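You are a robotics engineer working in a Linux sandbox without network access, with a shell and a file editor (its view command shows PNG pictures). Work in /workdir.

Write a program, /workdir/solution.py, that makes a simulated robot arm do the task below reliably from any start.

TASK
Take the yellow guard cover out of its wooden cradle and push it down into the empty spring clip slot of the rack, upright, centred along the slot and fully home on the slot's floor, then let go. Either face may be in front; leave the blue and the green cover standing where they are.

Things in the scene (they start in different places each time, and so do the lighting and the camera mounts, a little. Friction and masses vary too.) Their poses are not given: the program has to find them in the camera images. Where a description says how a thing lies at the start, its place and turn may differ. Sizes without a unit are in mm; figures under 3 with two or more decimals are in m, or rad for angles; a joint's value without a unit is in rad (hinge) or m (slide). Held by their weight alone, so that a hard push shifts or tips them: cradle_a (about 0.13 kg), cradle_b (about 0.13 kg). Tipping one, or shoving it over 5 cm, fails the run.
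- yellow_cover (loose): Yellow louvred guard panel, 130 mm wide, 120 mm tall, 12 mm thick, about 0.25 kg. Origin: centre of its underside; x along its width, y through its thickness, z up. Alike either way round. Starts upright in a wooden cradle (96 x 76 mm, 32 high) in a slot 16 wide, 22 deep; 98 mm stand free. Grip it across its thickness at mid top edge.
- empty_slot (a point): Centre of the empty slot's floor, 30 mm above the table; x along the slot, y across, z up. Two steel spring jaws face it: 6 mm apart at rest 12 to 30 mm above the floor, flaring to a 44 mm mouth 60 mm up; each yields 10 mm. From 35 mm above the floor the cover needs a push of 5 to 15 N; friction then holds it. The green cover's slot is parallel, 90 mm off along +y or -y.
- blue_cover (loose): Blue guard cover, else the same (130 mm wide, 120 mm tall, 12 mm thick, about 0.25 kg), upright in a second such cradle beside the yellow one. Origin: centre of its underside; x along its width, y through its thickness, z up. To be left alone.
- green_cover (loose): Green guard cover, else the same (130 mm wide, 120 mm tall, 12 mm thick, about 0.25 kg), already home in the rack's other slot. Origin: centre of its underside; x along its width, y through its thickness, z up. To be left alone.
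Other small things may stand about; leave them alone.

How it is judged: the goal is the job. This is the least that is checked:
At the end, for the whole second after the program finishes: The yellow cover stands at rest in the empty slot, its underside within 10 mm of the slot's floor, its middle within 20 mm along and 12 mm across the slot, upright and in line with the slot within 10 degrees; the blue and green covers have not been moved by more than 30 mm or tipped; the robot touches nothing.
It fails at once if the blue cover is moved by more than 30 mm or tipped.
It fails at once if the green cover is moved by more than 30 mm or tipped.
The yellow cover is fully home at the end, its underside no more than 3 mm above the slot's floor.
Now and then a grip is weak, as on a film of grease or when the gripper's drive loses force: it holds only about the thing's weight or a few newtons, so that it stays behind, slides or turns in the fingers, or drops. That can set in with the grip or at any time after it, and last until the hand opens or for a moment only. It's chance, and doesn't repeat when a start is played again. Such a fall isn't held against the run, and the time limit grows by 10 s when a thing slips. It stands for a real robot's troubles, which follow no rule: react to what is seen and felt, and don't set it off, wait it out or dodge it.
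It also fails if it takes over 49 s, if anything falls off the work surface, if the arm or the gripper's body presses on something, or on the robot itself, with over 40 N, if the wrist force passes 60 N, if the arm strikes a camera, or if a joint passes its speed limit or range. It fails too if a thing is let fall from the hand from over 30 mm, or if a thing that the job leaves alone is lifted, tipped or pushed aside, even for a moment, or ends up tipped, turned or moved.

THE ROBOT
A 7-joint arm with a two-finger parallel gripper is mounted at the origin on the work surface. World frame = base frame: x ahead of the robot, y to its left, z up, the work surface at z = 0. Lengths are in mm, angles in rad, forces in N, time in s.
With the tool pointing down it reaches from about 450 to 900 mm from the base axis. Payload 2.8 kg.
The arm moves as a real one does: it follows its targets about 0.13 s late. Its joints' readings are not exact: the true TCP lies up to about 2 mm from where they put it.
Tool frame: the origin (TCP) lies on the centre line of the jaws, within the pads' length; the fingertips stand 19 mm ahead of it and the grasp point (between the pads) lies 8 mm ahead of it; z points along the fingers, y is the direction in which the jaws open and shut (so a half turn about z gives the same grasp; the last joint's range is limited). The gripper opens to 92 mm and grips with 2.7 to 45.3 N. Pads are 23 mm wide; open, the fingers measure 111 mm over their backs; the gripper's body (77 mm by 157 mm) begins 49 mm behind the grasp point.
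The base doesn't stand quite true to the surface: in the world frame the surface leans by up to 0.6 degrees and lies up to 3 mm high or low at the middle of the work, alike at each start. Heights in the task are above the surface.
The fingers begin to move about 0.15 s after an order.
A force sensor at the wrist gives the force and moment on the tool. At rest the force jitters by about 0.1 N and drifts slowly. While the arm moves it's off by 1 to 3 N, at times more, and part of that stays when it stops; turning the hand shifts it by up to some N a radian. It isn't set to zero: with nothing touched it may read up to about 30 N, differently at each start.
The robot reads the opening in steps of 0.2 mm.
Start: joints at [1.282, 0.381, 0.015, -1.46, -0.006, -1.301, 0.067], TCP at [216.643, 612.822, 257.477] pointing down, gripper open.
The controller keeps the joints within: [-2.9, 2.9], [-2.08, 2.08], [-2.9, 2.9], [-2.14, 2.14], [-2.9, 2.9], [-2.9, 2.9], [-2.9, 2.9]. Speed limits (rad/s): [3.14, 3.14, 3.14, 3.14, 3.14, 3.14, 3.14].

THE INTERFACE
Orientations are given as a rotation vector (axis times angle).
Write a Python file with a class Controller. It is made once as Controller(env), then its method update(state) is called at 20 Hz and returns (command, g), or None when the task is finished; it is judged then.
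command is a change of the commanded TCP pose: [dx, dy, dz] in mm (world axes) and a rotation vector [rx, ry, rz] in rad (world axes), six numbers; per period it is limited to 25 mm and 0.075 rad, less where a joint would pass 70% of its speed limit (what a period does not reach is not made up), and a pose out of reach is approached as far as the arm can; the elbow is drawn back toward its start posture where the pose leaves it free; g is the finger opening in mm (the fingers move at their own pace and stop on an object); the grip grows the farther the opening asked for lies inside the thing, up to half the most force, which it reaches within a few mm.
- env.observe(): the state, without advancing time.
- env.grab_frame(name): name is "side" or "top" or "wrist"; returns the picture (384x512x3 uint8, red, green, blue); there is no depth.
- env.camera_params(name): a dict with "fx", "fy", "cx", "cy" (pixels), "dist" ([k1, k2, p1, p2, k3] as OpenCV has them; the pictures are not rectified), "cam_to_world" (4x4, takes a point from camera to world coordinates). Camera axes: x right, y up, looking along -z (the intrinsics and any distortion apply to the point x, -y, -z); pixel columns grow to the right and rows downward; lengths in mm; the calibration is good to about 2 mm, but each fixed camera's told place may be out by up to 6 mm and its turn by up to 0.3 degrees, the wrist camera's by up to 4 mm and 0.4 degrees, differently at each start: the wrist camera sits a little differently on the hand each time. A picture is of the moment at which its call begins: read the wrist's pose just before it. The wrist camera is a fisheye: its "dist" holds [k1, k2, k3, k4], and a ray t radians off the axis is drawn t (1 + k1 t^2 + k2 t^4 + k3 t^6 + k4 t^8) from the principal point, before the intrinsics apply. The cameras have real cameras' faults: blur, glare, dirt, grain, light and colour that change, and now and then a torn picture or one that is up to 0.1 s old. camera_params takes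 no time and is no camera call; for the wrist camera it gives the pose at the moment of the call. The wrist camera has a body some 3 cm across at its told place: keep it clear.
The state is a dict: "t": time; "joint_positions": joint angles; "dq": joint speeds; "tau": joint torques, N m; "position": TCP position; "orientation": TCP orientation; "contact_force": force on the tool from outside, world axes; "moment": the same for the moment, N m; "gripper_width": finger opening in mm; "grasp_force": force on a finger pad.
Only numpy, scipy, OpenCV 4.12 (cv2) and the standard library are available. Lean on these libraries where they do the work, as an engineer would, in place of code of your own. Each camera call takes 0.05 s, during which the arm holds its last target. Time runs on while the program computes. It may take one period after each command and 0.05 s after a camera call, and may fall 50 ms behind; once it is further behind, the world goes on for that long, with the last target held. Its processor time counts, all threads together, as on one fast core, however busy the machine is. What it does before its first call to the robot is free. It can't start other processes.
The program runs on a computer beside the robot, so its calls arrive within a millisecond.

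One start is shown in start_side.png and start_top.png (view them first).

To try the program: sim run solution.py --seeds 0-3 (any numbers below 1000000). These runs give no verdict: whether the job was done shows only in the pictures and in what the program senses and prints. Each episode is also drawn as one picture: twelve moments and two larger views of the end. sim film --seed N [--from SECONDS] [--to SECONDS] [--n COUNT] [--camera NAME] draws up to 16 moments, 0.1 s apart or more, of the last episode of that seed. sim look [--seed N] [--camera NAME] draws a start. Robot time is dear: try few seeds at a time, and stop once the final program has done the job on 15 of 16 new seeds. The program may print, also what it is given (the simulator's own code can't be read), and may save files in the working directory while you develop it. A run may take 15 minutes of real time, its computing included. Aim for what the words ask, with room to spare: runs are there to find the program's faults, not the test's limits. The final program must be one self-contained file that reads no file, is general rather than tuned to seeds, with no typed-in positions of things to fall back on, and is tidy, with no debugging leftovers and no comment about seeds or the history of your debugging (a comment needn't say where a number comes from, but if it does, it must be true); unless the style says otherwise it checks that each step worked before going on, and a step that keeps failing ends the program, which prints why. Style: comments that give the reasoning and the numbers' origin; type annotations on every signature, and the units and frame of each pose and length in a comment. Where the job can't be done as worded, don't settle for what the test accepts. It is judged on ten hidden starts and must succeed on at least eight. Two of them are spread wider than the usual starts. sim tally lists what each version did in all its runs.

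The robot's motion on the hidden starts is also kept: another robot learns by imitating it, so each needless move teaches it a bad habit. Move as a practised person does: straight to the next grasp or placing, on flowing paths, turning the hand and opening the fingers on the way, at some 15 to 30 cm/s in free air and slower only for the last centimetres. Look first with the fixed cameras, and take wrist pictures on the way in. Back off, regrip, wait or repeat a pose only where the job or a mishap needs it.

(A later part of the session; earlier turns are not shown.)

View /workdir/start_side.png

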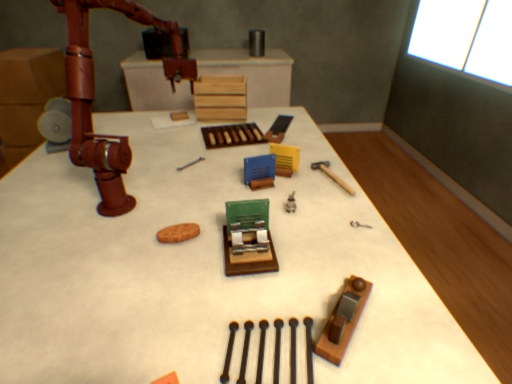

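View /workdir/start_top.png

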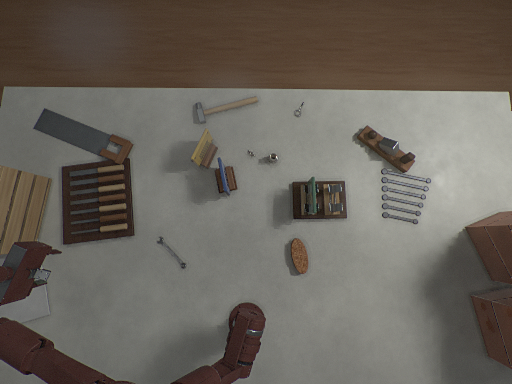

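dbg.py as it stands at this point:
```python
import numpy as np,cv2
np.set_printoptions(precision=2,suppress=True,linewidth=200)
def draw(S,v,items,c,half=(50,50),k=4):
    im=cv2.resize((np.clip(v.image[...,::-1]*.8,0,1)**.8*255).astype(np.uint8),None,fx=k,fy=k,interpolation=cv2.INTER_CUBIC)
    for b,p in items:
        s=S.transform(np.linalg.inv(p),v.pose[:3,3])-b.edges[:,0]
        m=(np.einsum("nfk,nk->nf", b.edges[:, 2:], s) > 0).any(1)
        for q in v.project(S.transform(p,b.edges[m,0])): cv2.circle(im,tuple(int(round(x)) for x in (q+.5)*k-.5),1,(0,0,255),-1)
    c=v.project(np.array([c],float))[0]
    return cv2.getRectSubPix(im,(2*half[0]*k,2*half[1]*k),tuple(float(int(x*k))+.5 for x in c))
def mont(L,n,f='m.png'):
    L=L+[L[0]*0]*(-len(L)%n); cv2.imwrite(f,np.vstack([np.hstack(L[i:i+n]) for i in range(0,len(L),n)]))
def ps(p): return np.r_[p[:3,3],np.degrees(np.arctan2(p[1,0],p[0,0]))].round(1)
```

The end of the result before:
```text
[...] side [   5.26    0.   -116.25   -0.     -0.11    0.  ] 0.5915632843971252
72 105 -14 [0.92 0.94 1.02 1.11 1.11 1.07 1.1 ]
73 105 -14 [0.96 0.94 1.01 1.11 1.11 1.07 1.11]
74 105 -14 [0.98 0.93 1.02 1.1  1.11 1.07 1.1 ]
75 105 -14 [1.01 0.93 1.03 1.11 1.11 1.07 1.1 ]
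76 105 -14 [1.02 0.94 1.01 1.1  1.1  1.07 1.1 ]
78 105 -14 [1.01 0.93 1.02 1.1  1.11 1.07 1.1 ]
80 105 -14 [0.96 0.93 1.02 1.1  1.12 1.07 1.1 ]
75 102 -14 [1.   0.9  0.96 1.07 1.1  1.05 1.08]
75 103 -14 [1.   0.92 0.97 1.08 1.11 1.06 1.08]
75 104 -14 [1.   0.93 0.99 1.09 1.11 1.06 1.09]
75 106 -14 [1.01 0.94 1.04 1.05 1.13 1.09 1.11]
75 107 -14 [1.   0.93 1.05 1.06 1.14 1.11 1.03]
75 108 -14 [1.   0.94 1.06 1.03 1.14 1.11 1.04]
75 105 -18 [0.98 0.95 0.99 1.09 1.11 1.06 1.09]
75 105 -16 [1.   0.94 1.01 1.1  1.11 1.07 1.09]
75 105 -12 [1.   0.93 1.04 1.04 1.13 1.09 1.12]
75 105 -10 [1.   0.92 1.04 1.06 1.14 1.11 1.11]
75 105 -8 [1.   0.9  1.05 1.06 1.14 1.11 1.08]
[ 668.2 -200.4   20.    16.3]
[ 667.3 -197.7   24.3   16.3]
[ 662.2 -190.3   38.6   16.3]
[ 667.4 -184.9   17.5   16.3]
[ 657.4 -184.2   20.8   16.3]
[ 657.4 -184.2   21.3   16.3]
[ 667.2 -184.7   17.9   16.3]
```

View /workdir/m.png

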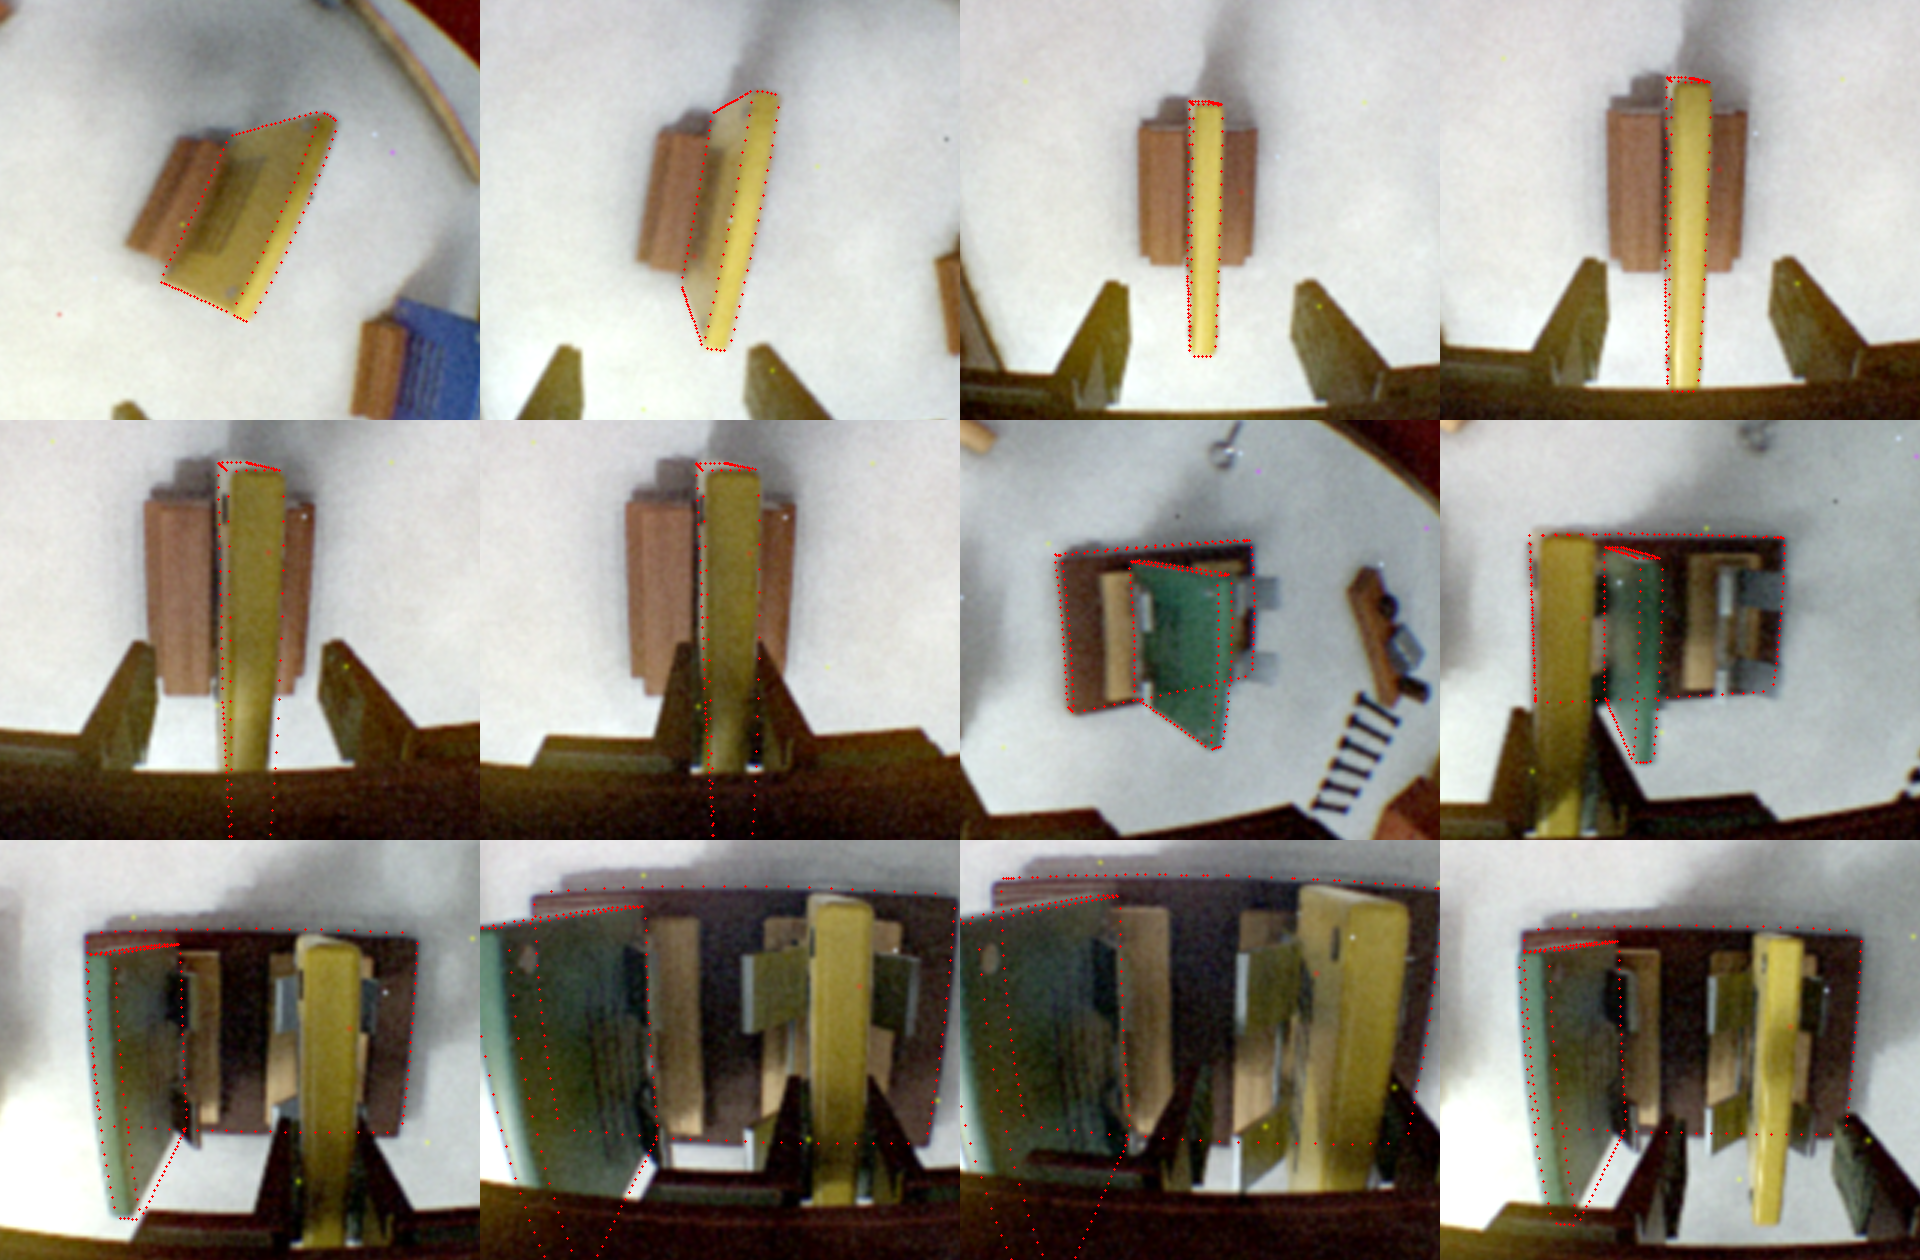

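```bash
cd /workdir; cp vis.py solution.py; cat >> solution.py <<'E'


def yellow_share(view: View, cover: Array, screens: Screens) -> float:
    """How much of the upper face of a cover at this pose looks yellow, hidden parts aside."""
    face = np.stack(np.meshgrid(np.linspace(-55, 55, 12), [0], np.linspace(70, 110, 6)), axis=-1)
    points = transform(cover, face.reshape(-1, 3))
    for screen, where in screens:
        points = points[~screen.hides(where, view.pose[:3, 3], points)]
    if len(points) == 0:
        return 0.0
    return float(np.mean(tint(view.sample(view.project(points[None])), "yellow") > 0.25))


def median_pose(poses: Sequence[Array]) -> Array:
    """The axis-wise median of nearby poses: it outvotes one stale or torn picture in three."""
    return poses[0] @ motion(np.median([offset(poses[0], pose) for pose in poses], axis=0))


# ---------------------------------------------------------------- motion

PERIOD = 0.05         # s
CRUISE = 260.0        # mm/s in free air
ACCELERATION = 700.0  # mm/s^2: 7 % of gravity, so it adds little to the load on the grip
TURN_RATE = 0.9       # rad/s at most; with a picture's catching up it stays under the 1.5 allowed
GRIP_DEPTH = 18.0     # mm from the top edge down to the TCP: pads well on, palm 23 mm clear
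CLEARANCE = 35.0      # mm kept from other things: about as far as the cover can slide yet be held
GRIP = make_pose(z=GRIP_DEPTH - HEIGHT)  # the planned pose of the cover in the hand frame


def nearest_turn(pose: Array, yaw: float) -> Array:
    """`pose`, or the same turned by half about z, whichever heads nearer to world `yaw` (rad)."""
    return pose if np.cos(yaw_of(pose) - yaw) >= 0 else pose @ make_pose(yaw=np.pi)


def bend(start: Array, corner: Array, end: Array) -> Array:
    """Points (world mm) of the parabola that rounds a corner."""
    u = np.linspace(0, 1, 200)[:, None]
    return (1 - u) ** 2 * start + 2 * u * (1 - u) * corner + u ** 2 * end


def at_height(point: Array, z: float) -> Array:
    """The point straight above or below `point` at height `z` (world mm)."""
    return np.array([point[X], point[Y], z])


class Move:
    """A timed path of the hand, whose end can be corrected while it runs."""

    def __init__(self, start: Array, goal: Array, via: Sequence[Array] = (),
                 speed: Callable[[Array], Array | float] = lambda left: CRUISE,
                 straight: tuple[float, float] = (0.0, 0.0)) -> None:
        """Plan from hand pose `start` to `goal` through the `via` points (world mm).

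        `speed` gives the top speed (mm/s) for the path length left (mm). The hand does not turn
        in the path's first and last `straight` mm.
        """
        knots = np.vstack([start[:3, 3], *via, goal[:3, 3]])
        marks = np.r_[0, np.cumsum(np.linalg.norm(np.diff(knots, axis=0), axis=1) + 1e-6)]
        done, stride = np.linspace(0, marks[-1], 10 + int(marks[-1]), retstep=True)
        self.points = np.column_stack([np.interp(done, marks, axis) for axis in knots.T])
        self.lengths_left = marks[-1] - done
        self.goal = goal
        self.turn = Rotation.from_matrix(start[:3, :3] @ goal[:3, :3].T).as_rotvec()
        u = np.clip((done - straight[0]) / max(marks[-1] - sum(straight), 1e-6), 0, 1)
        self.turn_left = 1 - u * u * (3 - 2 * u)

        # The fastest profile within the limits on speed, turning and acceleration (bends too).
        curvature = np.linalg.norm(np.diff(self.points, 2, axis=0), axis=1) / stride ** 2
        turning = np.abs(np.gradient(self.turn_left, stride)) * np.linalg.norm(self.turn)
        squared = np.minimum(speed(self.lengths_left), TURN_RATE / (turning + 1e-9)) ** 2
        squared = np.minimum(squared, np.r_[0, ACCELERATION / (curvature + 1e-9), 0])
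        gain = 2 * ACCELERATION * done
        squared = np.minimum.accumulate(squared - gain) + gain
        squared = np.minimum.accumulate((squared + gain)[::-1])[::-1] - gain
        speeds = np.sqrt(np.maximum(squared, 1e-12))
        self.times = np.r_[0, np.cumsum(2 * stride / (speeds[1:] + speeds[:-1]))]
        self.clock = 0.0
        # The correction asked for and its two low-pass stages: world mm, and a rotation vector.
        self.correction = np.zeros((3, 6))

    @property
    def left(self) -> float:
        """Path length (mm) still to be commanded."""
        return float(np.interp(self.clock, self.times, self.lengths_left))

    def aim(self, goal: Array) -> None:
        """Steer smoothly toward a new final hand pose."""
        turn = Rotation.from_matrix(goal[:3, :3] @ self.goal[:3, :3].T).as_rotvec()
        self.correction[0] = np.r_[goal[:3, 3] - self.goal[:3, 3], turn]

    def advance(self) -> Array:
        """The hand pose one period further on."""
        self.clock += PERIOD
        for stage in (1, 2):  # nine tenths of a correction are made in 0.35 s
            self.correction[stage] += 0.4 * (self.correction[stage - 1] - self.correction[stage])
        shift, turn = np.split(self.correction[2], 2)
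        turn = turn + self.turn * np.interp(self.clock, self.times, self.turn_left)
        pose = np.eye(4)
        pose[:3, :3] = Rotation.from_rotvec(turn).as_matrix() @ self.goal[:3, :3]
        pose[:3, 3] = shift + [np.interp(self.clock, self.times, axis) for axis in self.points.T]
        return pose


def plan_reach(start: Array, goal: Array) -> Move:
    """From hand pose `start` in one sweep over the cover and down to the grasp pose `goal`."""
    def speed(left: Array) -> Array:
        return np.interp(left, (20, 110), (90, CRUISE))

    begin, end = start[:3, 3], goal[:3, 3]
    if np.linalg.norm((end - begin)[:2]) < 15:  # already astride the cover, or over it
        return Move(start, goal, speed=speed)
    drop = GRIP_DEPTH + FINGERTIP + 20  # in line from when the fingertips are 20 mm above it
    corner = at_height(end, end[Z] + drop + 55)
    lead = (begin - corner) * min(1.0, 160 / np.linalg.norm(begin - corner))
    via = [bend(corner + lead, corner, at_height(end, end[Z] + drop))]
    return Move(start, goal, via, speed, (0, drop))


OVERDRIVE = 25.0  # mm that the push may be commanded past the floor: the arm yields 0.5 mm per N


def plan_place(start: Array, home: Array, obstacles: Screens) -> Move:
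    """From hand pose `start` up, over the obstacles, and down through the hand pose `home`."""
    def speed(left: Array) -> Array:
        return np.interp(left - OVERDRIVE, (0, 6, CLIP, MOUTH, MOUTH + 60),
                         (25, 45, 45, 90, CRUISE))

    goal = make_pose(z=-OVERDRIVE) @ home
    begin, end = start[:3, 3], home[:3, 3]
    span = float(np.linalg.norm((end - begin)[:2]))
    if span < 30:  # already in the slot, or over it
        return Move(start, goal, [at_height(end, (begin[Z] + end[Z]) / 2)], speed, (0, 15))

    # Find over which stretch of the straight line the cover passes obstacles, and how tall.
    hang = end[Z] - SLOT_FLOOR  # from the TCP down to the cover's underside
    heading = at_height(end - begin, 0) / span
    outline = np.vstack([YELLOW.edges[::3, 0] @ pose[:2, :3].T for pose in (start, home)])
    marks = np.linspace(0, span, 25)
    first, last, top = span / 2, span / 2, SLOT_FLOOR + MOUTH
    for box, pose in obstacles:
        points = transform(pose, box.edges[::3, 0])
        near = [mark for mark in marks
                if cdist(outline + (begin + mark * heading)[:2], points[:, :2]).min() < CLEARANCE]
        if near:
            first, last = min(first, near[0]), max(last, near[-1])
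            top = max(top, points[:, Z].max())
    # A bend is nearly level at its upper end, so it may run on 15 mm into that stretch.
    first, last = min(first + 15, span / 2), max(last - 15, span / 2)
    rise = CRADLE_TOP - CRADLE_FLOOR + 25  # straight up until well out of the cradle
    drop = MOUTH + 5                       # straight down from just above the jaws
    up, over = (at_height(point, top + CLEARANCE + hang) for point in (begin, end))
    via = [bend(at_height(begin, begin[Z] + rise), up, up + first * heading),
           bend(up + last * heading, over, at_height(end, end[Z] + drop))]
    return Move(start, goal, via, speed, (rise, drop + OVERDRIVE))


# ---------------------------------------------------------------- the job

OPEN = 50.0         # mm: 19 mm each side, twice the fixed cameras' error
AJAR = 30.0         # mm: lets go, yet keeps a cover that stands loosely from leaning far
WIDE = 70.0         # mm: fits over a cover that leans its full 10 degrees in the cradle
FIRM_GRIP = 15.0    # N on a pad; a sound grip reads half of the gripper's 45 N
HOME_FORCE = 21.0   # N: over the clips' 15 N, the cover's weight and the sensor's 3 N together
BUMP_FORCE = 12.0   # N: well over the sensor's error in motion
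SLIP = 8.0          # mm of sliding in the fingers; the wrist camera judges it to about 4 mm
FLOOR_ERROR = 9.0   # mm: the table's lean between cradle and rack, plus the arm's error at both
GOOD_FIT = 0.5      # least score at which a fit is believed; true fits reach 0.65 to 1.2
ATTEMPTS = 5

Steps = Generator[None, None, Any]  # a part of the job; it yields once per control period


class Failure(Exception):
    """The job cannot go on; the message says why."""


class Controller:
    """Runs the job as a generator, while the current Move steers the hand in the background."""

    def __init__(self, env: Any) -> None:
        self.env = env
        self.state = env.observe()
        self.sent = self.target = self.hand   # hand poses: last commanded, and wanted next
        self.move: Move | None = None
        self.opening = float(self.state["gripper_width"])  # mm, commanded
        self.cradle = self.blue = self.slot = np.eye(4)    # poses; `cradle` is the cover's in it
        self.first_side: View | None = None   # the side view before anything was moved
        self.grip = GRIP                      # the cover's pose in the hand frame
        self.depth_error = 0.0                # mm, hand z: where the camera puts it, less the truth
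        self.job = self.run()

    def update(self, state: dict[str, Any]) -> tuple[Array, float] | None:
        """One period: the change of the commanded pose (world mm, rad) and the opening (mm)."""
        self.state = state
        try:
            next(self.job)
        except StopIteration:
            return None
        except Failure as failure:
            print(f"Stopped: {failure}.")
            return None
        if self.move is not None:
            self.target = self.move.advance()
        shift = self.target[:3, 3] - self.sent[:3, 3]
        turn = Rotation.from_matrix(self.target[:3, :3] @ self.sent[:3, :3].T).as_rotvec()
        self.sent = self.target
        return np.r_[shift, turn], self.opening

    # ---- sensing

    @property
    def hand(self) -> Array:
        """The measured pose of the hand."""
        tool = motion(np.r_[self.state["position"], self.state["orientation"]])
        return tool @ np.diag([1.0, -1.0, -1.0, 1.0])

    @property
    def lift_force(self) -> float:
        """Upward force on the tool (N), the sensor's unknown zero included."""
        return float(self.state["contact_force"][Z])

    @property
    def holding(self) -> bool:
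        """Whether the fingers stand a cover's thickness apart."""
        return abs(self.state["gripper_width"] - THICKNESS) < 3

    def picture(self, camera: str) -> View:
        """Take a picture, and bring the state up to its moment."""
        self.state = self.env.observe()
        params = self.env.camera_params(camera)
        return View(self.env.grab_frame(camera), params)

    def glance(self, camera: str) -> Steps:
        """Take a picture on the move. Half of the period it costs is made up on either side."""
        self.move.clock += PERIOD / 2
        yield
        self.move.clock += PERIOD / 2
        return self.picture(camera)

    def screens(self) -> Screens:
        """What may stand between a camera and the yellow cover."""
        return [(BODY, self.hand), (CRADLE, self.cradle), (BLUE, self.blue),
                *((box, self.slot) for box in (RACK_GREEN, *JAWS))]

    def see_grip(self, wrist: View) -> Array | None:
        """The held cover's pose in the hand frame, from a wrist picture; None if unclear."""
        expected = self.hand @ make_pose(z=self.depth_error) @ self.grip
        pose, score = fit(wrist, [YELLOW], expected, {X: 14, Y: 6, Z: 28}, [(BODY, self.hand)])
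        if score < GOOD_FIT:
            return None
        return make_pose(z=-self.depth_error) @ np.linalg.inv(self.hand) @ pose

    def see_swing(self, side: View) -> float:
        """How far the held cover has turned between the pads (rad about its y axis)."""
        expected = self.hand @ self.grip
        screens = [*self.screens(), *((finger, self.hand) for finger in FINGERS)]
        pose, score = fit(side, [YELLOW], expected, {X: 35, Z: 35, PITCH: 0.35}, screens)
        return float(offset(expected, pose)[PITCH]) if score > GOOD_FIT else 0.0

    def see_slot(self, wrist: View) -> Array | None:
        """The empty slot's pose, from a wrist picture with the cover in hand; None if unclear."""
        screens = [*((box, self.hand) for box in (BODY, *FINGERS)), (BLUE, self.blue),
                   *((box, self.slot) for box in JAWS), (YELLOW, self.hand @ self.grip)]
        pose, score = fit(wrist, [RACK_BASE, RACK_GREEN], self.slot,
                          {X: 16, Y: 16, YAW: 0.08}, screens)
        return pose if score > GOOD_FIT else None

    def see_standing(self, place: Array, landmark: Box) -> Array | None:
        """The yellow cover's offset (mm, rad) from the pose `place`; None if it isn't there.

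        The landmark, which stood at that pose in the first side view, cancels the camera's error.
        """
        screens = self.screens()
        fixed = [(box, pose) for box, pose in screens if box not in (BODY, landmark)]
        place = fit(self.first_side, [landmark], place, {X: 18, Z: 18}, fixed)[0]
        for _ in range(2):  # a picture may be torn
            side = self.picture("side")
            pose = fit(side, [YELLOW], place @ make_pose(z=15), {X: 25, Z: 30, PITCH: 0.2},
                       screens)[0]
            if yellow_share(side, pose, screens) > 0.5:
                return offset(place, pose)
        return None

    # ---- small actions

    def travel(self, move: Move, left: float = 0.0) -> Steps:
        """Follow a move until `left` mm of it remain."""
        self.move = move
        while move.left > left:
            yield

    def rise(self, z: float) -> Steps:
        """Move the hand straight up to world `z` (mm), unless it is there already."""
        if z > self.target[Z, 3] + 1:
            goal = make_pose(z=z - self.target[Z, 3]) @ self.target
            yield from self.travel(Move(self.target, goal))

    def halt(self) -> None:
        """Stop at the present height. Aiming 2 mm low ends a push without pulling back."""
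        self.move = None
        self.target = make_pose(z=self.hand[Z, 3] - 2 - self.target[Z, 3]) @ self.target

    def release(self, opening: float) -> Steps:
        """Open the fingers to `opening` (mm), and wait until they are nearly there."""
        self.opening = opening
        deadline = self.state["t"] + 2.0
        while self.state["gripper_width"] < 0.75 * opening:
            if self.state["t"] > deadline:
                raise Failure("the fingers do not open")
            yield

    # ---- the job's steps

    def survey(self) -> None:
        """Find the covers and the empty slot with the fixed cameras."""
        for _ in range(ATTEMPTS):
            top, side = self.picture("top"), self.picture("side")
            yellow = find_cover(top, side, YELLOW, CRADLE_FLOOR, CRADLE)
            blue = find_cover(top, side, BLUE, CRADLE_FLOOR, CRADLE)
            green = find_cover(top, side, GREEN, SLOT_FLOOR, JAWS[0])
            slot = None if green is None else find_slot(top, green)
            if yellow is not None and blue is not None and slot is not None:
                # Heading away from the base keeps the last joint near the middle of its range.
                self.cradle = nearest_turn(yellow, np.arctan2(yellow[Y, 3], yellow[X, 3]))
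                self.blue, self.slot, self.first_side = blue, slot, side
                return
        raise Failure("the fixed cameras do not show the three covers and the rack")

    def approach(self) -> Steps:
        """Set out for the cover in its cradle, refining its pose on the way in."""
        self.opening = OPEN
        move = plan_reach(self.target, self.cradle @ np.linalg.inv(GRIP))
        sightings = [self.cradle]
        for left in (210, 145, 90):  # mm; any nearer, the hand hides one end of the cover
            yield from self.travel(move, left)
            wrist = yield from self.glance("wrist")
            pose, score = fit(wrist, [YELLOW], self.cradle, {X: 18, Y: 16, YAW: 0.12},
                              self.screens())
            if score > GOOD_FIT:
                sightings.append(pose)
                self.cradle = median_pose(sightings[-3:])
                move.aim(self.cradle @ np.linalg.inv(GRIP))

    def grasp(self, cover: Array) -> Steps:
        """End the current move astride the cover at pose `cover`, and grip; True if it is held."""
        zero = self.lift_force
        while self.move.left > 0:
            if self.lift_force - zero > BUMP_FORCE:
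                print("The fingers bumped into something on the way down.")
                self.halt()
                yield from self.rise(self.hand[Z, 3] + 30)
                return False
            yield
        self.opening = 0.0
        deadline = self.state["t"] + 1.2  # closing takes about half a second
        while not (self.holding and self.state["grasp_force"] > FIRM_GRIP):
            if self.state["t"] > deadline:
                print("The fingers have no firm hold of the cover.")
                return False
            yield

        # At rest, take the commanded pose from the reading, so that no unmade step is carried on.
        wrist = self.picture("wrist")
        self.move = None
        self.sent = self.target = self.hand
        # The cover's height is known from where it stands. Its x and y are kept as the wrist
        # camera sees them: that camera also finds the slot, so its mounting error cancels.
        depth = offset(self.hand, cover)[Z]
        self.grip, self.depth_error = make_pose(z=depth), 0.0
        seen = self.see_grip(wrist)
        if seen is not None:
            self.grip = make_pose(seen[X, 3], seen[Y, 3], depth)
            self.depth_error = seen[Z, 3] - depth
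        return True

    def home_pose(self) -> Array:
        """The hand's pose when the cover, as it is now held, is home in the slot."""
        return nearest_turn(self.slot, yaw_of(self.hand)) @ np.linalg.inv(self.grip)

    def has_slid(self, wrist: View) -> Steps:
        """Whether the cover has slid in the fingers; if so, its new place there is noted."""
        for confirming in (False, True):
            if confirming:
                wrist = yield from self.glance("wrist")
            seen = self.see_grip(wrist)
            if seen is None or np.linalg.norm(offset(self.grip, seen)[:3]) < SLIP:
                return False
        print("The cover has slid in the fingers.")
        self.grip = seen
        return True

    def carry(self) -> Steps:
        """Take the cover from the cradle to over the slot; False if it stayed behind or fell."""
        obstacles = [(BLUE, self.blue), (RACK_GREEN, self.slot), (JAWS[1], self.slot)]
        move = self.move = plan_place(self.target, self.home_pose(), obstacles)
        mouth = OVERDRIVE + MOUTH
        # Pictures by the path length left (mm): one of the lift, the others on the way in.
        lift = move.left - 28
        looks = [(lift, "wrist"), (mouth + 160, "wrist"), (mouth + 110, "side"),
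                 (mouth + 65, "wrist"), (mouth + 25, "wrist")]
        sightings = [self.slot]
        for left, camera in looks:
            while move.left > left and self.holding:
                yield
            if not self.holding:
                return False
            view = yield from self.glance(camera)
            if camera == "side":
                swing = self.see_swing(view)
                if abs(swing) > 0.06:  # less than that is levelled by the slot's floor
                    print("The cover has turned in the fingers.")
                    self.grip = motion(np.eye(6)[PITCH] * swing) @ self.grip
            else:
                if left != lift and (slot := self.see_slot(view)) is not None:
                    sightings.append(slot)
                    self.slot = median_pose(sightings[-3:])
                # Once the cover is out of the cradle, the slot is the nearest place to regrip.
                if (yield from self.has_slid(view)) and (self.hand @ self.grip)[Z, 3] < CRADLE_TOP:
                    return False
            move.aim(make_pose(z=-OVERDRIVE) @ self.home_pose())
        return True

    def push(self) -> Steps:
        """Go on down until the slot's floor is felt; False if the cover slid, fell or jammed."""
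        free = [self.lift_force]  # readings from before the clips bite: the sensor's zero
        next_look = CLIP - 4
        while self.holding and self.move.left > 0:
            height = (self.hand @ self.grip)[Z, 3] - SLOT_FLOOR
            if height > MOUTH - 10:
                free.append(self.lift_force)
            if self.lift_force - np.median(free) > HOME_FORCE:
                if height > FLOOR_ERROR:
                    print(f"The cover is stuck {height:.0f} mm above the slot's floor.")
                return height <= FLOOR_ERROR
            if height < -FLOOR_ERROR:
                break
            if 0 < height < next_look:  # often enough to see a slip before the palm arrives
                next_look = height - 8
                wrist = yield from self.glance("wrist")
                if (yield from self.has_slid(wrist)):
                    return False
            yield
        print("The grip gave way before the slot's floor was felt.")
        return False

    def let_go(self) -> Steps:
        """Release the cover and withdraw; True if it is then seen to stand home."""
        self.halt()
        yield from self.release(OPEN)
        yield from self.rise(SLOT_FLOOR + HEIGHT + FINGERTIP + CLEARANCE)
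        # The side camera sees 3 mm per pixel, so this catches plain faults only: the last
        # millimetres were checked by touch. A second picture rules out a torn one.
        for _ in range(2):
            error = self.see_standing(self.slot, RACK_GREEN)
            if error is not None and error[Z] < 6 and abs(error[PITCH]) < 0.09:
                return True
        print("The cover is not seen to stand home.")
        return False

    def recover(self) -> Steps:
        """After a mishap, open the fingers where the cover is supported; gives its pose."""
        self.halt()
        slot = nearest_turn(self.slot, yaw_of(self.hand))
        if self.holding:
            cover = self.hand @ self.grip @ make_pose(y=-self.grip[Y, 3])  # between the pads
            floor = SLOT_FLOOR if self.at_rack(cover) else CRADLE_FLOOR
            if cover[Z, 3] > SLOT_FLOOR + MOUTH - 10:
                raise Failure("the cover does not enter the slot's mouth")
            yield from self.release(AJAR)
            # The clips keep the cover where it is; in the cradle it settles on the floor.
            cover[Z, 3] = max(cover[Z, 3], floor) if self.at_rack(cover) else floor
            return cover
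        yield from self.release(WIDE)
        if (error := self.see_standing(self.slot, RACK_GREEN)) is not None:
            return nearest_turn(self.slot @ motion(error), yaw_of(slot))
        if (error := self.see_standing(self.cradle, YELLOW)) is not None:
            return self.cradle @ make_pose(x=error[X])
        raise Failure("the cover stands in neither cradle nor slot, and lying down it is wider "
                      "than the gripper opens")

    def at_rack(self, cover: Array) -> bool:
        """Whether a cover at this pose is nearer to the slot than to the cradle."""
        to_slot, to_cradle = (np.linalg.norm(cover[:2, 3] - place[:2, 3])
                              for place in (self.slot, self.cradle))
        return bool(to_slot < to_cradle)

    def run(self) -> Steps:
        """The whole job. After any mishap it grips the cover afresh wherever it now stands."""
        self.survey()
        yield from self.approach()
        cover = self.cradle
        for _ in range(ATTEMPTS):
            going_well = yield from self.grasp(cover)
            if going_well and self.at_rack(cover):
                self.move = plan_place(self.target, self.home_pose(), ())
            elif going_well:
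                going_well = yield from self.carry()
            if going_well and (yield from self.push()) and (yield from self.let_go()):
                print("The yellow cover is home.")
                return
            cover = yield from self.recover()
            self.move = plan_reach(self.target, cover @ np.linalg.inv(GRIP))
        raise Failure(f"the cover is not home after {ATTEMPTS} grips")
E
cat > wrap.txt <<'E'

import pickle as _pk,time as _tm
np.set_printoptions(precision=2,suppress=True,linewidth=200)
_C=Controller;_fit=fit;_F=[]
def _ps(p): return np.r_[p[:3,3],np.degrees(yaw_of(p))].round(1)
def fit(view,boxes,pose,spans,screens=()):
    r=_fit(view,boxes,pose,spans,screens);_F.append((view.idx,[(b.low,b.high,b.colour) for b in boxes],pose,spans,[(b.low,b.high,p) for b,p in screens],r));return r
class _E:
    def __init__(s,e): s.e=e;s.pics=[];s.observe=e.observe;s.camera_params=e.camera_params
    def grab_frame(s,n):
        st=s.e.observe();p=s.e.camera_params(n);im=s.e.grab_frame(n);s.pics.append((n,'',st,p,im));return im
class Controller(_C):
    def __init__(s,env): super().__init__(_E(env));s.log=[];s.notes=[];s.phase='';s.n=0
    def picture(s,c,*a):
        v=super().picture(c,*a);v.idx=len(s.env.pics)-1;return v
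    def see_grip(s,v):
        r=super().see_grip(v);s.notes.append(('grip',s.state['t'],None if r is None else offset(s.grip,r)[:3]));return r
    def see_swing(s,v):
        r=super().see_swing(v);s.notes.append(('swing',s.state['t'],r));return r
    def see_standing(s,*a):
        r=super().see_standing(*a);s.notes.append(('stand',s.state['t'],r));return r
    def grasp(s,c):
        s.phase='grasp';s.n+=1;r=yield from super().grasp(c);s.phase='carry';return r
    def push(s):
        s.phase='push';a=s.state;r=yield from super().push();s.phase='after';s.notes.append(('push',s.state['t'],(r,(s.hand@s.grip)[2,3]-30)));return r
    def fault(s,r): return r
    def update(s,st):
        r=super().update(st);s.log.append((st,s.target,s.opening,s.phase))
        if r is None:
            for c in ('wrist','side','top'): s.picture(c)
            _pk.dump(dict(log=s.log,pics=s.env.pics,fits=_F,notes=s.notes,slot=s.slot,cradle=s.cradle,blue=s.blue),open('/workdir/data/r_%d_%d_%d.pkl'%(_tm.time(),s.slot[0,3],s.cradle[1,3]),'wb'))
            print('slot',_ps(s.slot),'cradle',_ps(s.cradle));return None
        return s.fault(r)
E
cat > rep.py <<'E'
import solution as S,pickle,glob,sys
from solution import *
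from dbg import *
n=int(sys.argv[1]);L=[]
for f in sorted(glob.glob('data/r_*'))[-n:]:
    d=pickle.load(open(f,'rb'));print(f,'T %.1f'%d['log'][-1][0]['t'])
    for name,ref,col in (('Y',d['cradle'],'yellow'),('S',d['slot'],'dark')):
        o=[]
        for i,b,p,sp,scr,r in d['fits']:
            if b[0][2]==col and YAW in sp and sp[YAW]<.3:
                e=offset(ref,nearest_turn(r[0],yaw_of(ref)));o.append('%s(%.1f %.1f %.1f|%.2f)'%(d['pics'][i][0][0],e[0],e[1],np.degrees(e[5]),r[1]))
        print('  ',name,*o)
    G=[x[2] for x in d['notes'] if x[0]=='grip'];print('   grip',G[0],'dz',[None if g is None else round(float(g[2]),1) for g in G[1:]])
    print('  ',*[(k,round(t,1),np.round(v,2).tolist() if v is not None else None) for k,t,v in d['notes'] if k!='grip'])
    P=[l[0] for l in d['log'] if l[3]=='push']
    if P:
        F=np.array([np.r_[p['contact_force']@d['slot'][:3,:3],p['moment']@d['slot'][:3,:3]] for p in P]);F-=np.median(F[:6],0);z=np.array([p['position'][2] for p in P]);z-=z[-1]
        print('   mid-push F,M',F[(z>4)&(z<15)].mean(0),'max Fz in clips %.1f'%F[z>3,2].max())
    for k in (-3,-2,-1):
        q=d['pics'][k];v=View(q[4],q[3])
        im=draw(S,v,[],transform(d['slot'],np.array([0,30,50.])),(100,75) if k==-3 else (67,50),3);L.append(cv2.resize(im,(320,240),interpolation=cv2.INTER_AREA))
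mont(L,6)
E
cat solution.py wrap.txt > dev.py; sim run dev.py --seeds 0-3; python3 rep.py 4
```

View /workdir/m.png

```text
seed 0: ran (22.12 s, 0.17 s of it while the program computed)
  peaks (forces smoothed over 0.04 s; joint_speed as a share of its limit): {'wrist_N': 30.08, 'joint_speed': 0.22}
  printed:
    The cover is not seen to stand home.
    The cover is not seen to stand home.
    The cover is not seen to stand home.
    The cover is not seen to stand home.
    The cover is not seen to stand home.
    Stopped: the cover is not home after 5 grips.
    slot [ 538.6 -164.7   30.   -16. ] cradle [493.9 132.7  10.  -22.4]
seed 1: ran (16.02 s, 0.23 s of it while the program computed)
  peaks (forces smoothed over 0.04 s; joint_speed as a share of its limit): {'wrist_N': 24.04, 'joint_speed': 0.2}
  printed:
    The cover has slid in the fingers.
    The cover is stuck 10 mm above the slot's floor.
    The cover is stuck 10 mm above the slot's floor.
    The cover is stuck 9 mm above the slot's floor.
    The cover is stuck 9 mm above the slot's floor.
    The cover is not seen to stand home.
    Stopped: the cover is not home after 5 grips.
    slot [ 661.2 -192.4   30.    16.3] cradle [593.1 321.3  10.   -2.5]
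seed 2: ran (14.44 s, 0.24 s of it while the program computed)
  peaks (forces smoothed over 0.04 s; joint_speed as a share of its limit): {'wrist_N': 29.29, 'joint_speed': 0.16}
  printed:
    The cover has slid in the fingers.
    The cover is stuck 22 mm above the slot's floor.
    The cover is stuck 22 mm above the slot's floor.
    The cover is stuck 22 mm above the slot's floor.
    The cover is stuck 21 mm above the slot's floor.
    The cover is stuck 21 mm above the slot's floor.
    Stopped: the cover is not home after 5 grips.
    slot [ 577.4 -297.3   30.   -13.5] cradle [590.3 190.4  10.    0.4]
seed 3: ran (13.85 s, 0.25 s of it while the program computed)
  peaks (forces smoothed over 0.04 s; joint_speed as a share of its limit): {'wrist_N': 27.74, 'joint_speed': 0.19}
  printed:
    The cover has slid in the fingers.
    The yellow cover is home.
    slot [ 514.  -200.5   30.     3.3] cradle [635.9 329.7  10.   -3.3]
seed 0 drawn, picture: /workdir/pics/film_15_0.png
seed 1 drawn, picture: /workdir/pics/film_15_1.png
seed 2 drawn, picture: /workdir/pics/film_15_2.png
seed 3 drawn, picture: /workdir/pics/film_15_3.png
4 run
data/r_1799216671_577_190.pkl T 13.0
   Y t(7.7 2.6 -0.4|0.58) w(0.0 0.0 -0.0|0.58) w(-0.9 0.3 0.5|0.50) w(3.3 -5.9 -0.3|0.80)
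   S t(3.5 3.1 -0.8|0.88) w(1.1 -0.4 -0.2|1.08) w(0.0 1.3 0.1|0.72) w(-0.8 0.0 -0.0|0.70)
   grip [-2.   -0.86 -4.  ] dz [24.5, 23.3, -0.0, -0.0, -0.0, -0.0, -27.5, -0.0, 1.8, 0.0, 5.8, 1.8, 14.3, -4.7]
   ('swing', 6.3, -0.03) ('push', 7.9, [0.0, 22.19]) ('push', 9.3, [0.0, 21.9]) ('push', 10.4, [0.0, 21.58]) ('push', 11.5, [0.0, 21.2]) ('push', 12.7, [0.0, 20.79])
   mid-push F,M [-0.79  0.65  7.19  0.31  0.14 -0.  ] max Fz in clips 14.2
data/r_1799216674_661_321.pkl T 14.5
   Y t(-3.2 0.3 0.1|0.63) w(0.2 -0.3 -0.1|0.71) w(0.0 0.0 0.0|0.59) w(-0.4 0.0 0.0|1.03)
   S t(-3.3 5.8 -1.0|0.82) w(4.7 -2.5 -1.0|1.11) w(-0.0 -0.0 0.6|0.80) w(-1.0 0.0 0.0|0.81)
   grip [-2.    1.96 -6.25] dz [8.7, 11.0, -2.3, -4.0, 1.1, -4.0, -4.0, -4.0, -10.3, -0.0, -6.8, 0.0, -12.0, -0.0, -7.3, 0.0]
   ('swing', 6.2, -0.02) ('push', 8.0, [0.0, 9.91]) ('push', 9.4, [0.0, 9.61]) ('push', 10.6, [0.0, 9.34]) ('push', 11.9, [0.0, 9.04]) ('push', 13.3, [1.0, 8.66]) ('stand', 14.2, [-10.55, -0.0, 8.3, -0.0, 0.09, 0.0]) ('stand', 14.3, [-11.13, -0.0, 8.53, -0.0, 0.09, 0.0]) ('stand', 14.5, [-10.55, -0.0, 8.3, -0.0, 0.09, 0.0])
   mid-push F,M [ 0.32 -0.27  1.92 -0.01 -0.05 -0.12] max Fz in clips 6.0
data/r_1799216679_538_132.pkl T 20.6
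   Y t(2.7 0.6 -0.5|0.49) w(1.7 0.6 -1.0|0.59) w(0.0 0.0 0.2|0.53) w(-0.2 -0.3 0.0|0.94)
   S t(1.3 -1.0 -0.5|0.82) w(1.3 -0.3 -0.2|1.05) w(0.0 0.0 0.3|0.75) w(-0.6 0.3 -0.0|0.72)
   grip [-1.71 -2.09 -0.58] dz [-0.0, -2.3, 0.0, -0.0, 1.8, -0.6, -0.6, -1.7, -11.0, 0.0, -5.1, 0.0, -5.1, 0.0, -8.6, 0.0]
   ('swing', 5.7, 0.02) ('push', 7.8, [1.0, -0.56]) ('stand', 8.8, [8.7, 0.0, 8.16, -0.0, -0.01, 0.0]) ('stand', 8.8, [8.7, 0.0, 8.16, -0.0, -0.01, 0.0]) ('stand', 9.1, [8.56, -0.0, 8.87, -0.0, -0.01, 0.0]) ('push', 10.7, [1.0, 8.58]) ('stand', 11.7, [8.56, -0.0, 8.87, -0.0, -0.01, 0.0]) ('stand', 11.7, [8.05, -0.0, 8.24, -0.0, 0.0, 0.0]) ('stand', 12.0, [8.55, -0.0, 6.99, 0.0, 0.0, 0.0]) ('push', 13.6, [1.0, 6.74]) ('stand', 14.6, [8.56, -0.0, 8.87, -0.0, -0.01, 0.0]) ('stand', 14.6, [8.05, -0.0, 8.24, -0.0, 0.0, 0.0]) ('stand', 14.9, [8.55, -0.0, 6.99, 0.0, 0.0, 0.0]) ('push', 16.5, [1.0, 6.75]) ('stand', 17.5, [8.56, -0.0, 8.87, 0.0, 0.0, 0.0]) ('stand', 17.5, [8.55, -0.0, 6.99, 0.0, 0.0, 0.0]) ('stand', 17.8, [8.55, -0.0, 6.99, 0.0, 0.0, 0.0]) ('push', 19.4, [1.0, 6.81]) ('stand', 20.3, [8.55, -0.0, 6.99, 0.0, 0.0, 0.0]) ('stand', 20.4, [8.55, -0.0, 6.99, 0.0, 0.0, 0.0]) ('stand', 20.6, [8.64, -0.0, 8.24, 0.0, 0.0, 0.0])
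   mid-push F,M [ 1.01 -0.38  1.87 -0.33 -0.    0.04] max Fz in clips 7.5
data/r_1799216699_514_329.pkl T 12.3
   Y t(-0.5 -3.9 0.4|0.60) w(0.5 -0.6 -0.0|0.66) w(-0.0 0.0 0.2|0.59) w(-0.4 0.3 -0.1|1.01)
   S t(-2.4 -4.2 -0.9|1.07) w(0.5 -2.3 0.0|1.26) w(0.0 0.3 0.1|0.90) w(-0.0 0.0 0.0|0.83)
   grip [-1.71 -0.86 -1.67] dz [4.0, 21.0, 4.7, -5.8, -0.0, 0.0, -16.6, -18.9, -1.8, 0.0]
   ('stand', 4.7, None) ('stand', 4.7, [-0.73, -0.0, 0.12, -0.0, -0.01, 0.0]) ('swing', 8.6, 0.0) ('push', 9.9, [0.0, 3.64]) ('push', 11.4, [1.0, 3.41]) ('stand', 12.3, [-3.57, 0.0, -0.36, 0.0, 0.0, 0.0])
   mid-push F,M [nan nan nan nan nan nan] max Fz in clips 7.2
/workdir/rep.py:18: RuntimeWarning: Mean of empty slice.
  print('   mid-push F,M',F[(z>4)&(z<15)].mean(0),'max Fz in clips %.1f'%F[z>3,2].max())
numpy/_core/_methods.py:136: RuntimeWarning: invalid value encountered in divide
  ret = um.true_divide(
```

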